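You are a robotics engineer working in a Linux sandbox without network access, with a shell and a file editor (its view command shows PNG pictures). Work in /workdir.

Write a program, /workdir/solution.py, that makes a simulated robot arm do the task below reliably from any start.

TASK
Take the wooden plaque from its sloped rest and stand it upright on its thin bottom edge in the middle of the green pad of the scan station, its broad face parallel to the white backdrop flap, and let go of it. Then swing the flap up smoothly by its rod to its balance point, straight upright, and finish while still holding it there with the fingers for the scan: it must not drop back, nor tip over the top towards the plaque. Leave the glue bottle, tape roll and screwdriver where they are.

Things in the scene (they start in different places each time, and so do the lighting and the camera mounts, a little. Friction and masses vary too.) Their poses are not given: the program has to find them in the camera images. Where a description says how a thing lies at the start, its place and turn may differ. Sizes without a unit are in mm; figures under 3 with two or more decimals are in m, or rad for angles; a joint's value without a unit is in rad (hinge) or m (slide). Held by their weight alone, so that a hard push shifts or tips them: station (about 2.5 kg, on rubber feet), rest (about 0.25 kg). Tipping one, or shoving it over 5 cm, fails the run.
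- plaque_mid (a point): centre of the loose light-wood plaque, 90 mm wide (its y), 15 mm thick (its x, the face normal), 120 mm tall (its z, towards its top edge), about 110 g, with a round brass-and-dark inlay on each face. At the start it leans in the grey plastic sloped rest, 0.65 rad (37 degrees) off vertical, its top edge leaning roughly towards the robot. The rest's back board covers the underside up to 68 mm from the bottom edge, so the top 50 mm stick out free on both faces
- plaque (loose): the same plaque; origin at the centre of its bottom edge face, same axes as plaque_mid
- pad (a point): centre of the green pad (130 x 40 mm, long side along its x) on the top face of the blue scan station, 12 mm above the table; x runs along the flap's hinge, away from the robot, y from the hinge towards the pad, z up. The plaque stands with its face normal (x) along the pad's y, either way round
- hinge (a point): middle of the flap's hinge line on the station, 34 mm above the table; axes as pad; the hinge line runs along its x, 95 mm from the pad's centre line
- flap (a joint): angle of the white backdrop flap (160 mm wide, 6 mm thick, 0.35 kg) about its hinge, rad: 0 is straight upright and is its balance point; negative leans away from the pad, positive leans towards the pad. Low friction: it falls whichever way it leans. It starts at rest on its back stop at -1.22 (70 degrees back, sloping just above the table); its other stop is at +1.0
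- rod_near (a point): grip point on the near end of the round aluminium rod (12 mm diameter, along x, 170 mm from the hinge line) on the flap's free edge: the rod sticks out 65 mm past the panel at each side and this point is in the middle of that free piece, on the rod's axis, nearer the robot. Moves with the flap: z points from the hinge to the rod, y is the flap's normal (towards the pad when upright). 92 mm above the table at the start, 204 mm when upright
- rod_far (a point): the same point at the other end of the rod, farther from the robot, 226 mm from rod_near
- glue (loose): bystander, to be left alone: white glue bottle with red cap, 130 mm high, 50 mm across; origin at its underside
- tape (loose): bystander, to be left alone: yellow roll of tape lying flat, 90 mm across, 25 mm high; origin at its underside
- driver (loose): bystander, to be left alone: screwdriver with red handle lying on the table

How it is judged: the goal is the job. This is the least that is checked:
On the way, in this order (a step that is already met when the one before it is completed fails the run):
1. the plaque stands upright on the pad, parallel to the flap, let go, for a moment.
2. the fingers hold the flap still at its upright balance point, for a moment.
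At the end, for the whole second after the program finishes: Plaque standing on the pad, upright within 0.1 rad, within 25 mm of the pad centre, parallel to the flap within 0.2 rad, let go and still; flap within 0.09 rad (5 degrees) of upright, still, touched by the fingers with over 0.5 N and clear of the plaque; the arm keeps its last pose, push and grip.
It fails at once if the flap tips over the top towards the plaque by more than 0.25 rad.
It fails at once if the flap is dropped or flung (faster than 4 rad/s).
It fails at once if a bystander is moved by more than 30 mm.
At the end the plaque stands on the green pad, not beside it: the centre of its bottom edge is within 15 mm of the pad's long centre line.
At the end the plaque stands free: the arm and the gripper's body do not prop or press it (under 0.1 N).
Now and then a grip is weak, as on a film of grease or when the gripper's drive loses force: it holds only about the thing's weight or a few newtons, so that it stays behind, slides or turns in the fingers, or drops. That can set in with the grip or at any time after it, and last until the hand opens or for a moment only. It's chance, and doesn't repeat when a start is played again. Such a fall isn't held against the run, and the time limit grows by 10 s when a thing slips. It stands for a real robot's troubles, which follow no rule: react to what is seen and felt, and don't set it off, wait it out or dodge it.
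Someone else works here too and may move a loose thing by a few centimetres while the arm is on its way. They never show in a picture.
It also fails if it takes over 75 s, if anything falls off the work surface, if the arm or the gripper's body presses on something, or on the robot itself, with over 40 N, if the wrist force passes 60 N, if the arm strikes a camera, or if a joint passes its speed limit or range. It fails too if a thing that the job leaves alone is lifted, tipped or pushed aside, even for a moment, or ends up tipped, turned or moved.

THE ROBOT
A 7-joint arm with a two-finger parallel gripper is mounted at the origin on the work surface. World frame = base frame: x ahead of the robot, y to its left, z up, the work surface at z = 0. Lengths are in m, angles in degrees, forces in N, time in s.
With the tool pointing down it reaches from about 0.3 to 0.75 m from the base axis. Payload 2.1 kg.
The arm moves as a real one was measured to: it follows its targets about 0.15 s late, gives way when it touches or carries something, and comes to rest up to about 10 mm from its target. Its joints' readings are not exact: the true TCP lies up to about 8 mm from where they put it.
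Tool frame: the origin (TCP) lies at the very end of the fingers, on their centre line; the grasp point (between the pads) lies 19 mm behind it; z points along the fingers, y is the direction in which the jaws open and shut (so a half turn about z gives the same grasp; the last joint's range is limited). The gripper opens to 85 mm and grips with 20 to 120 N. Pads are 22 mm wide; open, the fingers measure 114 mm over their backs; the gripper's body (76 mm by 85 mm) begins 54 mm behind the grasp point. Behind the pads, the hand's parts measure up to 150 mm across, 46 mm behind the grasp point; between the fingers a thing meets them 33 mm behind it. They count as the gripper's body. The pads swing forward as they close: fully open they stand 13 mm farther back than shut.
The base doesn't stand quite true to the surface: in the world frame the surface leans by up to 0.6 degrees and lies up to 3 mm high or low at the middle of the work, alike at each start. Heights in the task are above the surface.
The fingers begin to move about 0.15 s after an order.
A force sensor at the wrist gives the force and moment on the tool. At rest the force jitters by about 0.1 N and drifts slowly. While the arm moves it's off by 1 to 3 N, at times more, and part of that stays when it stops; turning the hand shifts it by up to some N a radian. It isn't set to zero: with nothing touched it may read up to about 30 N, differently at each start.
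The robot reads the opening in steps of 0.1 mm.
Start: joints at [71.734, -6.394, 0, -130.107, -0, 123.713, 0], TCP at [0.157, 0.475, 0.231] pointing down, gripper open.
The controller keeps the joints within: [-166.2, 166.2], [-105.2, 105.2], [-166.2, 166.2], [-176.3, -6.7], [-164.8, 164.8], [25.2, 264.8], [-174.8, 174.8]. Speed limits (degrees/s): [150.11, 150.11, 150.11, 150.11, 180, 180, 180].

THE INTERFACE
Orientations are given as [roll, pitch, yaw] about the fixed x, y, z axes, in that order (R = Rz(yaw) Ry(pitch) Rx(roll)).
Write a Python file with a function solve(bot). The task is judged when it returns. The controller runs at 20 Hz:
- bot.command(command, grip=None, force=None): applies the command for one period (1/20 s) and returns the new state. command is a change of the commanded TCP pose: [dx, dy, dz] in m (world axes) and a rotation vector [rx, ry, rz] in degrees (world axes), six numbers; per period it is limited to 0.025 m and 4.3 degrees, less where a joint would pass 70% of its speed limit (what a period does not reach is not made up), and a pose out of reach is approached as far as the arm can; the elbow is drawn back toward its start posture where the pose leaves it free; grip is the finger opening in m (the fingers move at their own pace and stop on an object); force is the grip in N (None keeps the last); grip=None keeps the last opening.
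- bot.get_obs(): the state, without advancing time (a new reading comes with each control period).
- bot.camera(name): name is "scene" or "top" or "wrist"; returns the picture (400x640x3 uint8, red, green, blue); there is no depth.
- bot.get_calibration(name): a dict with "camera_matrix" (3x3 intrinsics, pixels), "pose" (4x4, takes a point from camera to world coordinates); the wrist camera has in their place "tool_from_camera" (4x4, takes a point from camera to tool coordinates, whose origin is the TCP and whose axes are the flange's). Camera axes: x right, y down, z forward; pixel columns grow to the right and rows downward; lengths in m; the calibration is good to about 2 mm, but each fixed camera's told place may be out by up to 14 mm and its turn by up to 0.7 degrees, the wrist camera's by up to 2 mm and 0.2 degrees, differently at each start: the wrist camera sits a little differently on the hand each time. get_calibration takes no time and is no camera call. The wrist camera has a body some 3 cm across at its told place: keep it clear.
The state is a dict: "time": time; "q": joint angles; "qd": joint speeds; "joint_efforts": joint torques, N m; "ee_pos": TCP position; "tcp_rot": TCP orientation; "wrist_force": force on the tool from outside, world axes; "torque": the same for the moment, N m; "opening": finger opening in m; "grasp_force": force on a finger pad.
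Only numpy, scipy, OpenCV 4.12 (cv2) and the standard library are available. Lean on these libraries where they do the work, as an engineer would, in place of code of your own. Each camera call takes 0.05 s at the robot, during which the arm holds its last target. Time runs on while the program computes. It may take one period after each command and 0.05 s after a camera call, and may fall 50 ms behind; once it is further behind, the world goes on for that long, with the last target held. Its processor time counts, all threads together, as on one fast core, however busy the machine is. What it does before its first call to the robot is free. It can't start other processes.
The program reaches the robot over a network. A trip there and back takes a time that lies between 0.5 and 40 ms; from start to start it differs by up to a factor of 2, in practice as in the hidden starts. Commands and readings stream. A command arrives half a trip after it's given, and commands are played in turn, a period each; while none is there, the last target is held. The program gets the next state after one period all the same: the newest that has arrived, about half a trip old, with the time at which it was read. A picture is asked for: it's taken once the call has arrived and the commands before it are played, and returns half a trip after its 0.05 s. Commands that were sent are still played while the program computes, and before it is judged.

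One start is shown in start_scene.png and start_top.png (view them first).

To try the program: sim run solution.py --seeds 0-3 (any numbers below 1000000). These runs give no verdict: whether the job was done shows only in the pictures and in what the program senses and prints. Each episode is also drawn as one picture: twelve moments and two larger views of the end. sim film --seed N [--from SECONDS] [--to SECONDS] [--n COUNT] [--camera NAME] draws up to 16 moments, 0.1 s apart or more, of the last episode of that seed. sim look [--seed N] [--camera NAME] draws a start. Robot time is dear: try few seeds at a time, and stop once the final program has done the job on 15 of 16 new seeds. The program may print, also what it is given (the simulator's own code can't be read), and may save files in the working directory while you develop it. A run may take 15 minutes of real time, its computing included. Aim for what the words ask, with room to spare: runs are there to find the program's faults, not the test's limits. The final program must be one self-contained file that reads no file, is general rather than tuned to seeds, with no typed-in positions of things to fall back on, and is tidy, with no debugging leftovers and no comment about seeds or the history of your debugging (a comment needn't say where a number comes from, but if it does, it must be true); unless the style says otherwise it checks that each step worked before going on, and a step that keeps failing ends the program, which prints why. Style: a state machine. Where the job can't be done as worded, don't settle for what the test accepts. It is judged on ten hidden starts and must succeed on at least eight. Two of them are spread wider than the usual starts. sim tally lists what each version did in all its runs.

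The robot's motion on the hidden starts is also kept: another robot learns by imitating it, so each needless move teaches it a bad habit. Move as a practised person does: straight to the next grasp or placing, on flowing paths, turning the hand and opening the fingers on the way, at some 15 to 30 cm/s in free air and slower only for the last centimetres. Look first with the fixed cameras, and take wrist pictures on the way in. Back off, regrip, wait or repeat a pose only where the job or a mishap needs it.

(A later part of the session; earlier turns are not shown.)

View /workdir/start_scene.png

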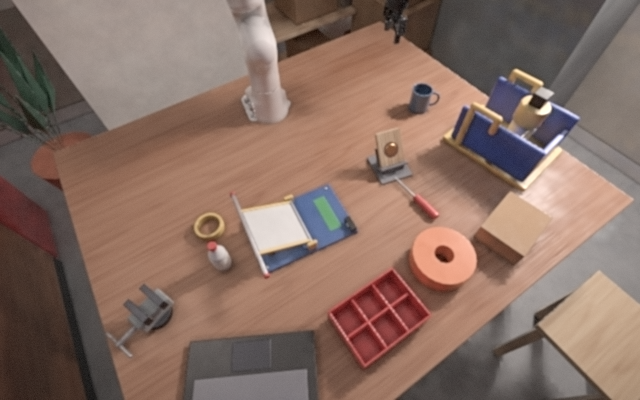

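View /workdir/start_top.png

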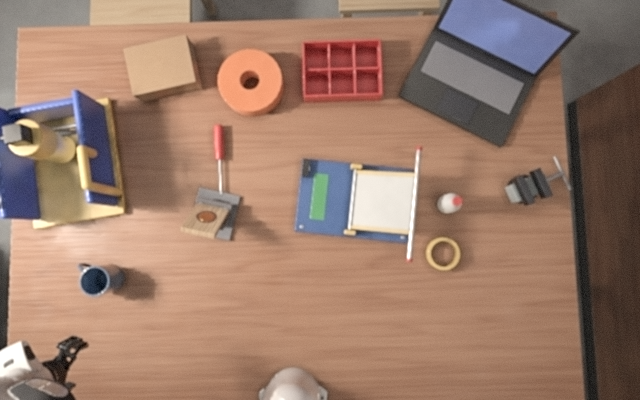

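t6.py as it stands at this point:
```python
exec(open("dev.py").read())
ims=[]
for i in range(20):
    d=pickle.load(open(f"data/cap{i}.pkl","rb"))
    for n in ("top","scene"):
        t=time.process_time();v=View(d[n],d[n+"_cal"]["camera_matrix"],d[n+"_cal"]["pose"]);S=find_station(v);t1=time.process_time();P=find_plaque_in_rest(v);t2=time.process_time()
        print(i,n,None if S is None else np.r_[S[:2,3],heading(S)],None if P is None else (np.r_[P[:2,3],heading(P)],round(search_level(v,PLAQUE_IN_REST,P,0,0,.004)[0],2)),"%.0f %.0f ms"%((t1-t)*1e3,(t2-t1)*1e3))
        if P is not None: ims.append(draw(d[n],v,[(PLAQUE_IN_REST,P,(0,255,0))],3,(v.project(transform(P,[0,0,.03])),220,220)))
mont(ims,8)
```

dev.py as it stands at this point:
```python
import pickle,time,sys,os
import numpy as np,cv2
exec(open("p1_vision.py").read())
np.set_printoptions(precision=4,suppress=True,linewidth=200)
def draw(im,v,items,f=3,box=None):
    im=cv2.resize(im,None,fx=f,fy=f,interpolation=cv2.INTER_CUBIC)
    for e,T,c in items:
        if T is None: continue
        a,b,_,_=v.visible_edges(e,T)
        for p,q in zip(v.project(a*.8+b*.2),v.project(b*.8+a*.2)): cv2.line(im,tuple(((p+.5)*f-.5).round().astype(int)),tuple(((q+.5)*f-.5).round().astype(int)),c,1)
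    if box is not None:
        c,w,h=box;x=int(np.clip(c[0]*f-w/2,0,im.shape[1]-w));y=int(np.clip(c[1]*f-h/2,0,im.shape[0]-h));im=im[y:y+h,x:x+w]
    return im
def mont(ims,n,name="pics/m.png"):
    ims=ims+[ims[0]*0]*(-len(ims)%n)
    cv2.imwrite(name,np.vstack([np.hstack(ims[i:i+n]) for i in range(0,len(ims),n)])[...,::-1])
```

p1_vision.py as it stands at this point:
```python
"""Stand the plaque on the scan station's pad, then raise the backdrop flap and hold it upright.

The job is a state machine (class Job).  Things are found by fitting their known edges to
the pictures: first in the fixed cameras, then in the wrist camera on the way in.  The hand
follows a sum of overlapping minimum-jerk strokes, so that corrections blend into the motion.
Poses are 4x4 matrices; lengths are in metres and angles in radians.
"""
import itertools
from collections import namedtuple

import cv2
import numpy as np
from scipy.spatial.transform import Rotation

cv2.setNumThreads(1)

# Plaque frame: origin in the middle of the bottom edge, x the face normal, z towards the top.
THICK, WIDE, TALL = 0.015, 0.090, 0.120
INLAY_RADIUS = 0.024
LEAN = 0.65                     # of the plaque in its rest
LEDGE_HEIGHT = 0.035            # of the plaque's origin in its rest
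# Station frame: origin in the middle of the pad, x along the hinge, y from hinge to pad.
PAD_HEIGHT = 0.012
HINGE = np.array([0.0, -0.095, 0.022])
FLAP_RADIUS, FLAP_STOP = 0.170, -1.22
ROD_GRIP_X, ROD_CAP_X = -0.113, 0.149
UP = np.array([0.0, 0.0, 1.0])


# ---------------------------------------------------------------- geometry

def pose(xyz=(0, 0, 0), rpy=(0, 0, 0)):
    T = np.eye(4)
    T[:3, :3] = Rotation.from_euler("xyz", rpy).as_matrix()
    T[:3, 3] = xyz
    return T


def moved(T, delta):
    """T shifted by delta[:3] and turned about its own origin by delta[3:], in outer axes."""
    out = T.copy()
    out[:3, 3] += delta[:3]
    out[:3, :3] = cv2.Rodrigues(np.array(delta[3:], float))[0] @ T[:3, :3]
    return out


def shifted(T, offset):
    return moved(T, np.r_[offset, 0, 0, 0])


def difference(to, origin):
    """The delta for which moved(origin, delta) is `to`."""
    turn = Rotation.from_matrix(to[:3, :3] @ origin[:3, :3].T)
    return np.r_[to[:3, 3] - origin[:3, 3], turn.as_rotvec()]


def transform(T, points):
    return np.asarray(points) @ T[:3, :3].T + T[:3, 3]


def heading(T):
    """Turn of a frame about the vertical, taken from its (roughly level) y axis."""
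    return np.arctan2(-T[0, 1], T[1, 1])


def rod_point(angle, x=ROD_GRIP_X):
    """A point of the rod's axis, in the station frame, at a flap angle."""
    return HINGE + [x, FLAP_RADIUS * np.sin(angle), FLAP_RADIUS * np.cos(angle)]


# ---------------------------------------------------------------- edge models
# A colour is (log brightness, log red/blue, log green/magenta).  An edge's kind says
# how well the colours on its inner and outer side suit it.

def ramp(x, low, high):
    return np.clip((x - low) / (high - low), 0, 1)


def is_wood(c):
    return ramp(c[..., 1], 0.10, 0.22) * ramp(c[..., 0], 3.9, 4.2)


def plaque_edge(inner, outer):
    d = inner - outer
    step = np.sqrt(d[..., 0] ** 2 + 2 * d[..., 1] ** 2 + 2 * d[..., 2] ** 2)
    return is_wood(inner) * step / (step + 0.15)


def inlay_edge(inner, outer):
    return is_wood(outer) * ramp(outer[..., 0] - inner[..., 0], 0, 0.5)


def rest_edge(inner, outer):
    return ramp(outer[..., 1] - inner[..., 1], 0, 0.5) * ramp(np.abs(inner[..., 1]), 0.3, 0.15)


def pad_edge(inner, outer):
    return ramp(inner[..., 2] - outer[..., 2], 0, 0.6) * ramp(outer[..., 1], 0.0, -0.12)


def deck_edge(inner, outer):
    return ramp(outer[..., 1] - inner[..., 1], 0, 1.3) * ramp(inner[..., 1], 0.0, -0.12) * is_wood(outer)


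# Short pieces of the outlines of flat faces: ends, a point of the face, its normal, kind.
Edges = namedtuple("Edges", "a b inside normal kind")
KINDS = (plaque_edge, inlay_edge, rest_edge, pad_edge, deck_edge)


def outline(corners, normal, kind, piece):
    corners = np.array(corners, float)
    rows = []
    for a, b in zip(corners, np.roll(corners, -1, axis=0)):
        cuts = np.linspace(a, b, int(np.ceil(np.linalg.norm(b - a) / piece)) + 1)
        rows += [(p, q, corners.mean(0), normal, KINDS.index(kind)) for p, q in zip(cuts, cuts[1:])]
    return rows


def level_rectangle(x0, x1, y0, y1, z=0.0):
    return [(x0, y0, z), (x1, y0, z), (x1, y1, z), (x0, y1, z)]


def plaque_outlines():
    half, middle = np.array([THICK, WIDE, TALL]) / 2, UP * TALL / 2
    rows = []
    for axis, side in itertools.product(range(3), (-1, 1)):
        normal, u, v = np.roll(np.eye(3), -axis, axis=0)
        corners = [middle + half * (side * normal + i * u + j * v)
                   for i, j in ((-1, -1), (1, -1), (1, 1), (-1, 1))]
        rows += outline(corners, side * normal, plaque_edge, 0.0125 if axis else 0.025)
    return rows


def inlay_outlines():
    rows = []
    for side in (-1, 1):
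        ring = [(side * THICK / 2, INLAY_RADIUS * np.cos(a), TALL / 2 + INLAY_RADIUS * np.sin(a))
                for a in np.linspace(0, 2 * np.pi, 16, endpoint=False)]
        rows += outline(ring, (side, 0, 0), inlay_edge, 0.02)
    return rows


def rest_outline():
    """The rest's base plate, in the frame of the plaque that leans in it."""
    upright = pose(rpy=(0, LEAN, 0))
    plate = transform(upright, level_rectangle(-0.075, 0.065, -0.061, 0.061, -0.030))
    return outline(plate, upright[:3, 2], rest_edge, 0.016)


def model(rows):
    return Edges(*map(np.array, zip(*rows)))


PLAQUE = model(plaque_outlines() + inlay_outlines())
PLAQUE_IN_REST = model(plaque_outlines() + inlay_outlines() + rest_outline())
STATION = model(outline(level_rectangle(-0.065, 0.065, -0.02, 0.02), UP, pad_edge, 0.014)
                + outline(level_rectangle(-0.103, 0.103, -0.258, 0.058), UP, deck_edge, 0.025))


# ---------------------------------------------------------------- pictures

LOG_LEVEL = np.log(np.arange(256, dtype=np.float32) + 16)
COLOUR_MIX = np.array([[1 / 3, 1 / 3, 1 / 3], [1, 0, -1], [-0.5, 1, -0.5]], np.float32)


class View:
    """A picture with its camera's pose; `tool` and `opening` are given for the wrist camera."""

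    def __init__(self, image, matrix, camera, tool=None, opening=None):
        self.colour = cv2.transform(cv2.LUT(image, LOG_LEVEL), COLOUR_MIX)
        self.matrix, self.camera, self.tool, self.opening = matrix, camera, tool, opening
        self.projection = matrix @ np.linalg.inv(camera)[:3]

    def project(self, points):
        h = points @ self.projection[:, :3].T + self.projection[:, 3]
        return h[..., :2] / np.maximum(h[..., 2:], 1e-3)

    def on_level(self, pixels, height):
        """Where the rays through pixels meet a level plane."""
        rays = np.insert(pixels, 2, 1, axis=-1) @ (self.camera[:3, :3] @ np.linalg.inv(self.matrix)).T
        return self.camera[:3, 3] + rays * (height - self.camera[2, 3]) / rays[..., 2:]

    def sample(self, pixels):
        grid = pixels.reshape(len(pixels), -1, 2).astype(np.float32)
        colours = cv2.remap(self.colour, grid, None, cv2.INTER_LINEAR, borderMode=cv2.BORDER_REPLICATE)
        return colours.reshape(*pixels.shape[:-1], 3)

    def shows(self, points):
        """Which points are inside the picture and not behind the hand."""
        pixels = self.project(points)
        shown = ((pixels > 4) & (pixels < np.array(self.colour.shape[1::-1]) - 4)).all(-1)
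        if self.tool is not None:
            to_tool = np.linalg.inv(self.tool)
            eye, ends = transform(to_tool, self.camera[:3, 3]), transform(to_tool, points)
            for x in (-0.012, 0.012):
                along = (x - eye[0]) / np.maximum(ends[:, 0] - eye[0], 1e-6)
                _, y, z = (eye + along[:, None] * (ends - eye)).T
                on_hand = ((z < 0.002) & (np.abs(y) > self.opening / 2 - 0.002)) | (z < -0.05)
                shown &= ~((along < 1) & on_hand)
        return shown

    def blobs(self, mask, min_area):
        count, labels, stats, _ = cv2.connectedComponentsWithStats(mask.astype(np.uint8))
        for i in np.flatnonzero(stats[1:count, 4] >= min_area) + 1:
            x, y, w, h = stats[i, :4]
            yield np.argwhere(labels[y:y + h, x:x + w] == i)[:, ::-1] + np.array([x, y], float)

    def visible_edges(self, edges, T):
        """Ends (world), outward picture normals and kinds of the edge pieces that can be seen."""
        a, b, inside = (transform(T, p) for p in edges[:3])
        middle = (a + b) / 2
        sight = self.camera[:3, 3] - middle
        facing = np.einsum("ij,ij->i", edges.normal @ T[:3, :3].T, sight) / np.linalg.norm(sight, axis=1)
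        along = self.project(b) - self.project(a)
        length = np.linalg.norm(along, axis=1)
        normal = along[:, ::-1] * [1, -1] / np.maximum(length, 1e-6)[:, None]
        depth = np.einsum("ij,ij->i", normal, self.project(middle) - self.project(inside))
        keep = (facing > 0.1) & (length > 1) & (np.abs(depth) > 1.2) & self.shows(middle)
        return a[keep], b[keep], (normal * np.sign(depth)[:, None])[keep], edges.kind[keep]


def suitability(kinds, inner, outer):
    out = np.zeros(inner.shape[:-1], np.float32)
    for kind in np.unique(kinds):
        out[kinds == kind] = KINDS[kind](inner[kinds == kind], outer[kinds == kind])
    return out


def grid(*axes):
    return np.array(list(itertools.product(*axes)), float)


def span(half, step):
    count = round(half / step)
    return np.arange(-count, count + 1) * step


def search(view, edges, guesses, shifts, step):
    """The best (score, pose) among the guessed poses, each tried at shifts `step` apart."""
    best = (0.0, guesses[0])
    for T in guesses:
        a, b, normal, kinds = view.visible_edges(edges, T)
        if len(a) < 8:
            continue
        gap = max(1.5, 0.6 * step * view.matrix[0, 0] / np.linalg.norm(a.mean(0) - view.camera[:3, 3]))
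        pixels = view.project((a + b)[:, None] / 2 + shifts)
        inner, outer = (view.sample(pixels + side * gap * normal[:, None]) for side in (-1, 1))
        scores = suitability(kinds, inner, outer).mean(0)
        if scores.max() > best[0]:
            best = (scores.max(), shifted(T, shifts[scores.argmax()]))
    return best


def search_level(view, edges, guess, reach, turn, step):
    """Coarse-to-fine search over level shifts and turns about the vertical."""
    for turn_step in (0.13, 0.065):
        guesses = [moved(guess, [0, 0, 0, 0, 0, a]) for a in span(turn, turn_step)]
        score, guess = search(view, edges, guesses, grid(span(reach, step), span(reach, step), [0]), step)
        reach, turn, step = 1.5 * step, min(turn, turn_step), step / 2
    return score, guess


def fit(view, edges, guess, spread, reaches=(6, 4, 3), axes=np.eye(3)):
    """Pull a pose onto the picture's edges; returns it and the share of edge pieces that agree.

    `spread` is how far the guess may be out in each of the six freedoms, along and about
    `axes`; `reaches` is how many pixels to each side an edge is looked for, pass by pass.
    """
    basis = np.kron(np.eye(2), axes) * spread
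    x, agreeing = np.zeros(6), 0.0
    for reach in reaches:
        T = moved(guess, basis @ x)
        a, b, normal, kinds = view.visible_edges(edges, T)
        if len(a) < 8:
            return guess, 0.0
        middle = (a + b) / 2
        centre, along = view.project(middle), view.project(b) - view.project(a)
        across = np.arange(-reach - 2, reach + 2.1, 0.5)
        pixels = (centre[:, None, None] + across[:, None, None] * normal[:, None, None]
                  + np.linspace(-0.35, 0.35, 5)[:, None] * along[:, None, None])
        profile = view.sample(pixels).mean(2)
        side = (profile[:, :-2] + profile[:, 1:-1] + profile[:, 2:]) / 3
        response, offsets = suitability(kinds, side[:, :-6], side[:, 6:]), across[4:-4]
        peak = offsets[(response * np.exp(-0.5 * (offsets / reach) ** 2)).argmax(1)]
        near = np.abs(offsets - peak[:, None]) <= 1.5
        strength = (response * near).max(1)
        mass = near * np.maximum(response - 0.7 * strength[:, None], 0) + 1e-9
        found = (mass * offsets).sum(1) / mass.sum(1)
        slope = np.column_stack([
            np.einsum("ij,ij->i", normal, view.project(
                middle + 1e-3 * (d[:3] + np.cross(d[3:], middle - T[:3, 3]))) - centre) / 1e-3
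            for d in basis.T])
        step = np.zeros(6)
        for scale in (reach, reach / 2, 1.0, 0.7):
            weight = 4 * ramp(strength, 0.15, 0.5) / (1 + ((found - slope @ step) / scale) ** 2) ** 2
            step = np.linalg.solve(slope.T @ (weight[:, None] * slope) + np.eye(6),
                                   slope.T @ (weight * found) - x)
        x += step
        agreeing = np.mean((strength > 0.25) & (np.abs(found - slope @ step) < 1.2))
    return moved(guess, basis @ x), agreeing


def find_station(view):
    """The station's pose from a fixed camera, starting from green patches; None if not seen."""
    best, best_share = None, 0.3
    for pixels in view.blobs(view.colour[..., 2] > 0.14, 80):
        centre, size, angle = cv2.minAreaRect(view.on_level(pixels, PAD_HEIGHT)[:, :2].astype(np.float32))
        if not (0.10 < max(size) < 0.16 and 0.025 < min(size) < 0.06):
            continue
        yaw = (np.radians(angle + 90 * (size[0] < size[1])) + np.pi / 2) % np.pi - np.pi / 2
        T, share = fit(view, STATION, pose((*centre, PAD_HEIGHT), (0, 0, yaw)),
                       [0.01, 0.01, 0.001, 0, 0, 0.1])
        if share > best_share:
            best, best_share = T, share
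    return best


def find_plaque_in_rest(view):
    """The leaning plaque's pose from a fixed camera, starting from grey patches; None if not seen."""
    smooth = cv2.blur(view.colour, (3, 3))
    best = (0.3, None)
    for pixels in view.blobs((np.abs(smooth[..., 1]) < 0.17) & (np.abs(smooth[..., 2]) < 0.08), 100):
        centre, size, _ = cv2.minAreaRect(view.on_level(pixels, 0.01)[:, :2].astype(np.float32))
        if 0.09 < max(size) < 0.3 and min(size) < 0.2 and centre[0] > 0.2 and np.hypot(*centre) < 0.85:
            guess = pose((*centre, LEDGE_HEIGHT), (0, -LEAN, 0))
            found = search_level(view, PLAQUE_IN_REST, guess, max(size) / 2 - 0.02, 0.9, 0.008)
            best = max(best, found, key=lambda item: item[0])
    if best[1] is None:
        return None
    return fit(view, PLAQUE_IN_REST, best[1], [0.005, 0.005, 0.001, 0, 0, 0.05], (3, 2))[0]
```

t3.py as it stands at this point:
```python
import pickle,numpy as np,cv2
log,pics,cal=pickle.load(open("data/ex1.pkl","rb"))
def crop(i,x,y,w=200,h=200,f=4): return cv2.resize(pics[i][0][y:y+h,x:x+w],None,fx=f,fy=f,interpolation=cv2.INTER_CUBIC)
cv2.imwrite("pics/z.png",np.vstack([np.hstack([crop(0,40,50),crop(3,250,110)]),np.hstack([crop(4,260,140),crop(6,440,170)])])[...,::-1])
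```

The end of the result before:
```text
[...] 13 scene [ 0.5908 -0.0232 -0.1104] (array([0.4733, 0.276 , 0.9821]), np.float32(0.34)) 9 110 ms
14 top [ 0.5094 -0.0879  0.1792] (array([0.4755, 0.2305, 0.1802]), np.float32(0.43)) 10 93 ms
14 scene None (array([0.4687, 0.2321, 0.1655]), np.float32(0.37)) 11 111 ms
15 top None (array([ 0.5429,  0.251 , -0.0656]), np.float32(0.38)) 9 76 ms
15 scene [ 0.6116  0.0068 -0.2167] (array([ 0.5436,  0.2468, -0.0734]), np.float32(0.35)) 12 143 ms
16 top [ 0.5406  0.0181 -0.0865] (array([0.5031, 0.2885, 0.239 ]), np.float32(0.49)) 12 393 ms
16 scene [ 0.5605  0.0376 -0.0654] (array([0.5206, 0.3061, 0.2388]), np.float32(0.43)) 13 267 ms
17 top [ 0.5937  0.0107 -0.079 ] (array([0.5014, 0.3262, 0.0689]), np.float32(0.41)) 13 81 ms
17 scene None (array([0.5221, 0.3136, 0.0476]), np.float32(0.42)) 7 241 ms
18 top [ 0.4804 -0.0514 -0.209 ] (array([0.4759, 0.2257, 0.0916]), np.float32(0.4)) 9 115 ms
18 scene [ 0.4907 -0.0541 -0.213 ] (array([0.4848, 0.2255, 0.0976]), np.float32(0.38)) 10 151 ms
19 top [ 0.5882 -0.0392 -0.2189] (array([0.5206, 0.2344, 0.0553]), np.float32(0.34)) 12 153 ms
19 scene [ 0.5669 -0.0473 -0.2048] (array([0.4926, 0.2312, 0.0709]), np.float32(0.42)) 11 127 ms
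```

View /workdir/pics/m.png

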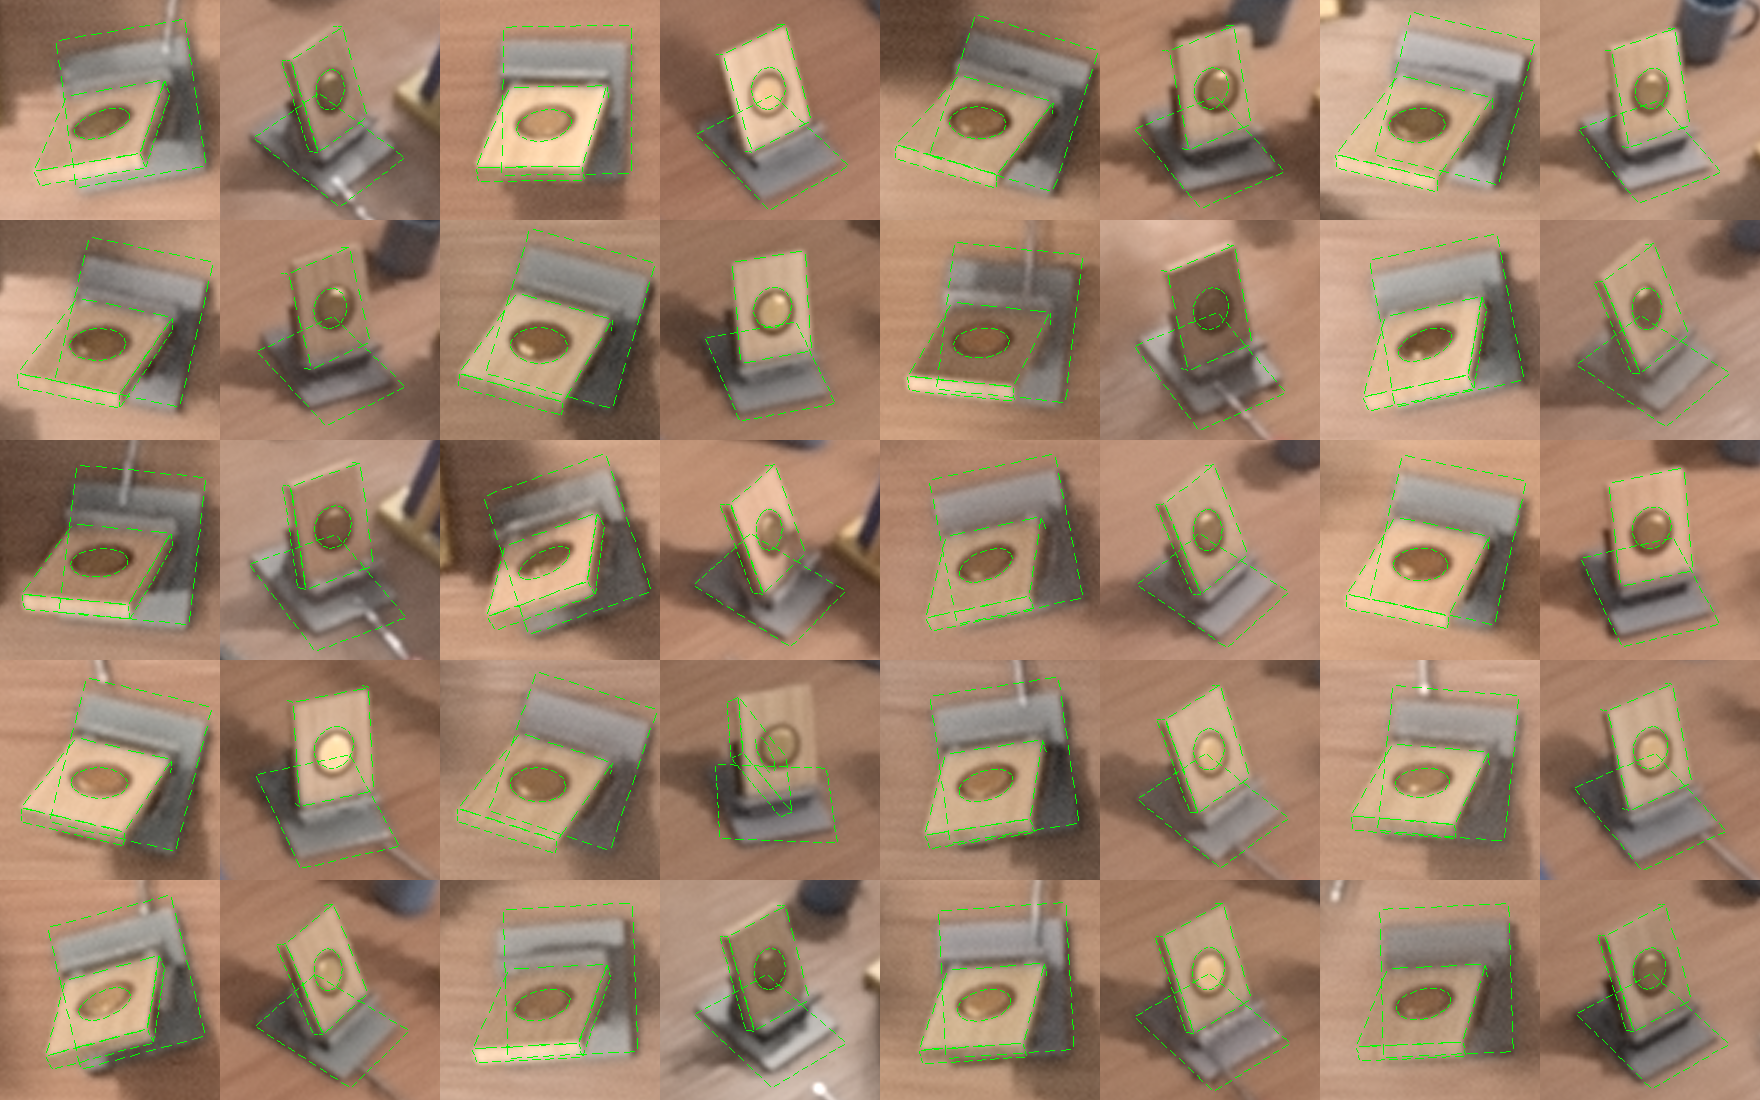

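```bash
cd /workdir; python3 - <<'E'
s=open("p1_vision.py").read()
s=s.replace("INLAY_RADIUS = 0.024","INLAY_RADIUS = 0.026").replace("-0.075, 0.065, -0.061, 0.061, -0.030","-0.077, 0.053, -0.060, 0.060, -0.030")
s=s.replace('''def is_wood(c):''','''def contrast(step, half):
    step = np.maximum(step, 0)
    return step / (step + half)


def is_wood(c):''')
s=s.replace("is_wood(inner) * step / (step + 0.15)","is_wood(inner) * contrast(step, 0.15)")
s=s.replace("ramp(outer[..., 0] - inner[..., 0], 0, 0.5)","contrast(outer[..., 0] - inner[..., 0], 0.15)")
s=s.replace("ramp(outer[..., 1] - inner[..., 1], 0, 0.5) *","contrast(outer[..., 1] - inner[..., 1], 0.15) *")
s=s.replace("ramp(inner[..., 2] - outer[..., 2], 0, 0.6) * ramp(outer[..., 1], 0.0, -0.12)","contrast(inner[..., 2] - outer[..., 2], 0.15) * ramp(outer[..., 1], 0.05, -0.05)")
s=s.replace("ramp(outer[..., 1] - inner[..., 1], 0, 1.3) * ramp(inner[..., 1], 0.0, -0.12) * is_wood(outer)","contrast(outer[..., 1] - inner[..., 1], 0.3) * ramp(inner[..., 1], 0.05, -0.05) * is_wood(outer)")
s=s.replace('''    best = (0.3, None)
    for pixels in view.blobs((np.abs(smooth[..., 1]) < 0.17) & (np.abs(smooth[..., 2]) < 0.08), 100):
''','''    grey = ((np.abs(smooth[..., 1]) < 0.17) & (np.abs(smooth[..., 2]) < 0.08)).astype(np.uint8)
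    best = (0.3, None)
    for pixels in view.blobs(cv2.morphologyEx(grey, cv2.MORPH_OPEN, np.ones((4, 4))), 100):
''').replace("0.09 < max(size) < 0.3 and min(size) < 0.2","0.07 < max(size) < 0.3 and min(size) < 0.16").replace("max(size) / 2 - 0.02, 0.9, 0.008","0.02 + abs(max(size) - 0.12) / 2 + abs(min(size) - 0.12) / 2, 0.8, 0.008")
s=s.replace('''found = search_level(view, PLAQUE_IN_REST, guess, 0.02 + abs(max(size) - 0.12) / 2 + abs(min(size) - 0.12) / 2, 0.8, 0.008)''','''reach = 0.03 + np.abs(np.array(size) - 0.12).max() / 2
            found = search_level(view, PLAQUE_IN_REST, guess, reach, 0.8, 0.008)''')
open("p1_vision.py","w").write(s)
E
python3 t6.py | cut -c1-130; cat > t7.py <<'E'
exec(open("dev.py").read())
log,pics,cal=pickle.load(open("data/ex1.pkl","rb"))
def P(o): return pose(o["ee_pos"],np.radians(o["tcp_rot"]))
rng=np.random.default_rng(0);ims=[]
for i,(im,a,b) in enumerate(pics):
    T=moved(P(a),difference(P(b),P(a))*(b["time"]-.05-a["time"])/(b["time"]-a["time"]))
    v=View(im,cal["camera_matrix"],T@cal["tool_from_camera"],T,b["opening"])
    if i<5:
      for k in range(3):
        g=pose([.5415+rng.uniform(-.05,.05),.353+rng.uniform(-.05,.05),.035],[0,-LEAN,.17+rng.uniform(-.2,.2)])
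        t=time.process_time();sc,g=search_level(v,PLAQUE_IN_REST,g,.06,.26,.008);t1=time.process_time()
        X,sh=fit(v,PLAQUE,g,[.005,.005,.006,.015,.015,.05]);t2=time.process_time()
        print(i,"%.2f"%sc,g[:3,3],X[:3,3],transform(X,UP*TALL),Rotation.from_matrix(X[:3,:3]).as_euler("xyz"),"%.2f %.0f %.0f ms"%(sh,(t1-t)*1e3,(t2-t1)*1e3))
      ims.append(draw(im,v,[(PLAQUE_IN_REST,X,(0,255,0))],2,(v.project(transform(X,[0,0,.06])),600,500)))
    else:
      for k in range(3):
        g=pose([.587+rng.uniform(-.03,.03),-.015+rng.uniform(-.03,.03),.012],[0,0,-.247+rng.uniform(-.04,.04)])
        t=time.process_time();sc,g=search_level(v,STATION,g,.04,0,.008);t1=time.process_time()
        X,sh=fit(v,STATION,g,[.005,.005,.006,.01,.01,.03],(10,5,3));t2=time.process_time()
        print(i,"%.2f"%sc,g[:3,3],X[:3,3],Rotation.from_matrix(X[:3,:3]).as_euler("xyz"),"%.2f %.0f %.0f ms"%(sh,(t1-t)*1e3,(t2-t1)*1e3))
      ims.append(draw(im,v,[(STATION,X,(255,255,0))],2,(v.project(transform(X,[0,-.05,0])),600,500)))
mont(ims,3,"pics/z.png")
E
python3 t7.py
```

View /workdir/pics/z.png

```text
0 top [ 0.5883 -0.0109 -0.2658] (array([0.5522, 0.3493, 0.1496]), np.float32(0.55)) 15 107 ms
0 scene [ 0.5665 -0.0051 -0.2171] (array([0.5222, 0.3631, 0.1659]), np.float32(0.51)) 13 228 ms
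1 top [ 0.4967 -0.0105  0.214 ] (array([ 0.4652,  0.2314, -0.0007]), np.float32(0.51)) 12 233 ms
1 scene [ 0.5167 -0.0317  0.2395] (array([0.4789, 0.2142, 0.0013]), np.float32(0.48)) 11 128 ms
2 top [ 0.5544 -0.0173 -0.2135] (array([ 0.5292,  0.3155, -0.2742]), np.float32(0.54)) 12 40 ms
2 scene [ 0.5399 -0.0091 -0.1909] (array([ 0.5077,  0.3259, -0.2708]), np.float32(0.48)) 7 166 ms
3 top [0.4754 0.0372 0.0315] (array([ 0.4418,  0.3498, -0.1877]), np.float32(0.5)) 11 39 ms
3 scene [0.4811 0.044  0.0509] (array([ 0.4402,  0.3555, -0.1673]), np.float32(0.47)) 14 91 ms
4 top [ 0.5584  0.042  -0.2271] (array([ 0.4837,  0.3228, -0.196 ]), np.float32(0.51)) 16 186 ms
4 scene [ 0.5527  0.046  -0.1827] (array([ 0.4643,  0.3346, -0.2209]), np.float32(0.42)) 11 162 ms
5 top [ 0.5501 -0.0176 -0.1314] (array([ 0.4428,  0.2338, -0.2989]), np.float32(0.52)) 15 87 ms
5 scene [ 0.5515 -0.0232 -0.0794] (array([ 0.4342,  0.2298, -0.3146]), np.float32(0.49)) 15 122 ms
6 top [ 0.5525 -0.0708 -0.0612] (array([ 0.55  ,  0.2452, -0.0861]), np.float32(0.47)) 9 222 ms
6 scene [ 0.5597 -0.0625 -0.054 ] (array([ 0.5535,  0.2579, -0.0047]), np.float32(0.44)) 10 94 ms
7 top [ 0.5194 -0.0243 -0.1467] (array([0.4407, 0.2652, 0.2407]), np.float32(0.55)) 8 142 ms
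7 scene [ 0.5118 -0.0109 -0.1196] (array([0.4302, 0.2833, 0.2273]), np.float32(0.45)) 14 279 ms
8 top [0.5544 0.0965 0.131 ] (array([ 0.5831,  0.3334, -0.0796]), np.float32(0.58)) 11 108 ms
8 scene [0.5732 0.0919 0.1485] (array([ 0.6013,  0.325 , -0.0506]), np.float32(0.45)) 11 103 ms
9 top [0.5812 0.0087 0.1242] (array([0.5502, 0.3642, 0.2969]), np.float32(0.59)) 10 201 ms
9 scene [0.5598 0.0117 0.1648] (array([0.521 , 0.3709, 0.3013]), np.float32(0.55)) 11 184 ms
10 top [ 0.5476 -0.0423 -0.19  ] (array([0.4625, 0.2613, 0.2281]), np.float32(0.47)) 10 158 ms
10 scene [ 0.5538 -0.0312 -0.1592] (array([0.4627, 0.2752, 0.2326]), np.float32(0.49)) 10 138 ms
11 top [ 0.5183 -0.1246 -0.2417] (array([ 0.4596,  0.2041, -0.2125]), np.float32(0.48)) 10 172 ms
11 scene [ 0.5256 -0.1335 -0.2142] (array([ 0.4611,  0.1951, -0.2331]), np.float32(0.49)) 14 158 ms
12 top [ 0.6013  0.0291 -0.1778] (array([ 0.5581,  0.2554, -0.2332]), np.float32(0.54)) 14 158 ms
12 scene [ 0.6116  0.0133 -0.1517] (array([ 0.5661,  0.2385, -0.2407]), np.float32(0.46)) 11 137 ms
13 top [ 0.6031 -0.0154 -0.1303] (array([ 0.4898,  0.2777, -0.3238]), np.float32(0.44)) 15 102 ms
13 scene [ 0.5905 -0.0238 -0.1057] (array([ 0.4752,  0.2677, -0.3217]), np.float32(0.47)) 14 151 ms
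14 top [ 0.511  -0.0879  0.1728] (array([0.4755, 0.2302, 0.1743]), np.float32(0.53)) 11 41 ms
14 scene [ 0.5087 -0.0873  0.2088] (array([0.4685, 0.2325, 0.1769]), np.float32(0.47)) 9 194 ms
15 top [ 0.6092  0.0121 -0.2312] (array([ 0.5429,  0.251 , -0.0719]), np.float32(0.48)) 11 149 ms
15 scene [ 0.6124  0.0064 -0.2167] (array([ 0.5429,  0.247 , -0.0859]), np.float32(0.48)) 11 128 ms
16 top [ 0.541   0.0182 -0.0909] (array([0.5031, 0.2886, 0.2503]), np.float32(0.59)) 13 42 ms
16 scene [ 0.5611  0.0373 -0.0676] (array([0.5192, 0.3072, 0.2445]), np.float32(0.54)) 13 166 ms
17 top [ 0.5929  0.011  -0.0779] (array([0.5017, 0.3267, 0.0761]), np.float32(0.48)) 13 117 ms
17 scene [ 0.6161 -0.0005 -0.0475] None 12 168 ms
18 top [ 0.4804 -0.0513 -0.2094] (array([0.4757, 0.2265, 0.1021]), np.float32(0.51)) 13 37 ms
18 scene [ 0.491  -0.0534 -0.2062] (array([0.4841, 0.2265, 0.1116]), np.float32(0.47)) 10 194 ms
19 top [ 0.5881 -0.0389 -0.2202] (array([0.5212, 0.2345, 0.0501]), np.float32(0.4)) 10 199 ms
19 scene [ 0.5648 -0.0469 -0.1929] (array([0.4938, 0.2306, 0.0505]), np.float32(0.44)) 12 142 ms
0 0.47 [0.5512 0.346  0.035 ] [0.5481 0.3493 0.0388] [0.4761 0.3371 0.1341] [ 0.0064 -0.6535  0.1578] 0.65 26 6 ms
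0 0.46 [0.5532 0.3483 0.035 ] [0.5487 0.3498 0.0379] [0.477  0.3368 0.1333] [ 0.0122 -0.652   0.1598] 0.65 18 5 ms
0 0.47 [0.5522 0.3439 0.035 ] [0.549  0.3492 0.0377] [0.4773 0.3367 0.1331] [ 0.0091 -0.6519  0.1579] 0.65 24 5 ms
1 0.52 [0.549  0.3486 0.035 ] [0.5439 0.3504 0.0407] [0.472  0.3394 0.1361] [-0.0017 -0.6514  0.1546] 1.00 21 4 ms
1 0.52 [0.5492 0.3504 0.035 ] [0.544  0.3504 0.0407] [0.4721 0.3395 0.1361] [-0.002  -0.6517  0.1535] 1.00 20 5 ms
1 0.53 [0.5491 0.3493 0.035 ] [0.544  0.3501 0.0407] [0.472  0.3395 0.1361] [-0.004  -0.6515  0.153 ] 1.00 18 4 ms
2 0.57 [0.5455 0.3533 0.035 ] [0.5422 0.3521 0.0403] [0.4705 0.3401 0.1358] [ 0.0094 -0.6505  0.1493] 1.00 22 4 ms
2 0.60 [0.5479 0.3501 0.035 ] [0.5423 0.3514 0.0407] [0.4704 0.34   0.1361] [ 0.0052 -0.652   0.1485] 1.00 22 4 ms
2 0.55 [0.545  0.3534 0.035 ] [0.5422 0.352  0.0404] [0.4705 0.3401 0.1359] [ 0.0093 -0.6502  0.1493] 1.00 19 6 ms
3 0.63 [0.5456 0.3556 0.035 ] [0.5422 0.3537 0.04  ] [0.4703 0.3405 0.1352] [ 0.0192 -0.6541  0.1493] 0.98 23 5 ms
3 0.65 [0.5443 0.3539 0.035 ] [0.5421 0.3535 0.0402] [0.4702 0.3405 0.1354] [ 0.0184 -0.6539  0.1491] 0.95 21 4 ms
3 0.61 [0.5436 0.3555 0.035 ] [0.5421 0.3535 0.0401] [0.4703 0.3405 0.1353] [ 0.0191 -0.6541  0.1484] 0.95 17 5 ms
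4 0.64 [0.5441 0.3519 0.035 ] [0.5424 0.3532 0.0388] [0.4706 0.3405 0.1341] [ 0.0258 -0.6525  0.1323] 0.97 16 4 ms
4 0.64 [0.5433 0.3522 0.035 ] [0.5419 0.353  0.0392] [0.4702 0.3403 0.1346] [ 0.0238 -0.6515  0.1372] 0.97 21 4 ms
4 0.60 [0.5429 0.3528 0.035 ] [0.5422 0.3533 0.0386] [0.4704 0.3405 0.134 ] [ 0.0217 -0.6522  0.1408] 0.94 20 5 ms
5 0.40 [ 0.5944 -0.0154  0.012 ] [ 0.5797 -0.0057  0.0261] [-0.001   0.0012 -0.2457] 0.70 2 5 ms
5 0.40 [ 0.594 -0.015  0.012] [ 0.5773 -0.0044  0.0281] [ 0.0018 -0.0033 -0.2393] 0.72 2 6 ms
5 0.39 [ 0.5954 -0.0124  0.012 ] [ 0.576  -0.0025  0.0309] [-0.0002  0.0077 -0.2541] 0.94 3 5 ms
6 0.33 [ 0.5972 -0.016   0.012 ] [ 0.5813 -0.0094  0.03  ] [ 0.0015  0.0008 -0.2556] 0.76 4 6 ms
6 0.34 [ 0.5968 -0.0152  0.012 ] [ 0.5814 -0.0094  0.0299] [ 0.0017  0.0005 -0.2561] 0.76 3 5 ms
6 0.32 [ 0.5973 -0.0131  0.012 ] [ 0.5814 -0.0094  0.0299] [ 0.0019  0.0004 -0.2553] 0.76 3 5 ms
7 0.33 [ 0.5838 -0.0151  0.012 ] [ 0.585  -0.016   0.0269] [ 0.0116 -0.0015 -0.256 ] 0.84 4 8 ms
7 0.42 [ 0.585  -0.0125  0.012 ] [ 0.585  -0.016   0.0269] [ 0.0112 -0.0016 -0.2559] 0.84 4 8 ms
7 0.30 [ 0.5873 -0.0153  0.012 ] [ 0.585 -0.016  0.027] [ 0.0115 -0.0019 -0.2559] 0.84 4 9 ms
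8 0.59 [ 0.5834 -0.0117  0.012 ] [ 0.5851 -0.0146  0.0239] [ 0.0023  0.0055 -0.2539] 1.00 3 5 ms
8 0.39 [ 0.5865 -0.0158  0.012 ] [ 0.5851 -0.0147  0.0242] [ 0.0021  0.0056 -0.2538] 1.00 3 5 ms
8 0.43 [ 0.5819 -0.0134  0.012 ] [ 0.5851 -0.0146  0.0239] [ 0.0023  0.0055 -0.2538] 1.00 2 5 ms
9 0.18 [0.5868 0.0068 0.012 ] [0.5905 0.0058 0.0135] [ 0.0008  0.0004 -0.2503] 0.60 2 4 ms
9 0.28 [ 0.5859 -0.0129  0.012 ] [ 0.5862 -0.0138  0.0111] [ 0.0009 -0.0018 -0.2502] 0.75 2 4 ms
9 0.28 [ 0.5849 -0.0141  0.012 ] [ 0.5858 -0.0146  0.012 ] [ 0.0011 -0.0017 -0.2502] 0.75 1 4 ms
```

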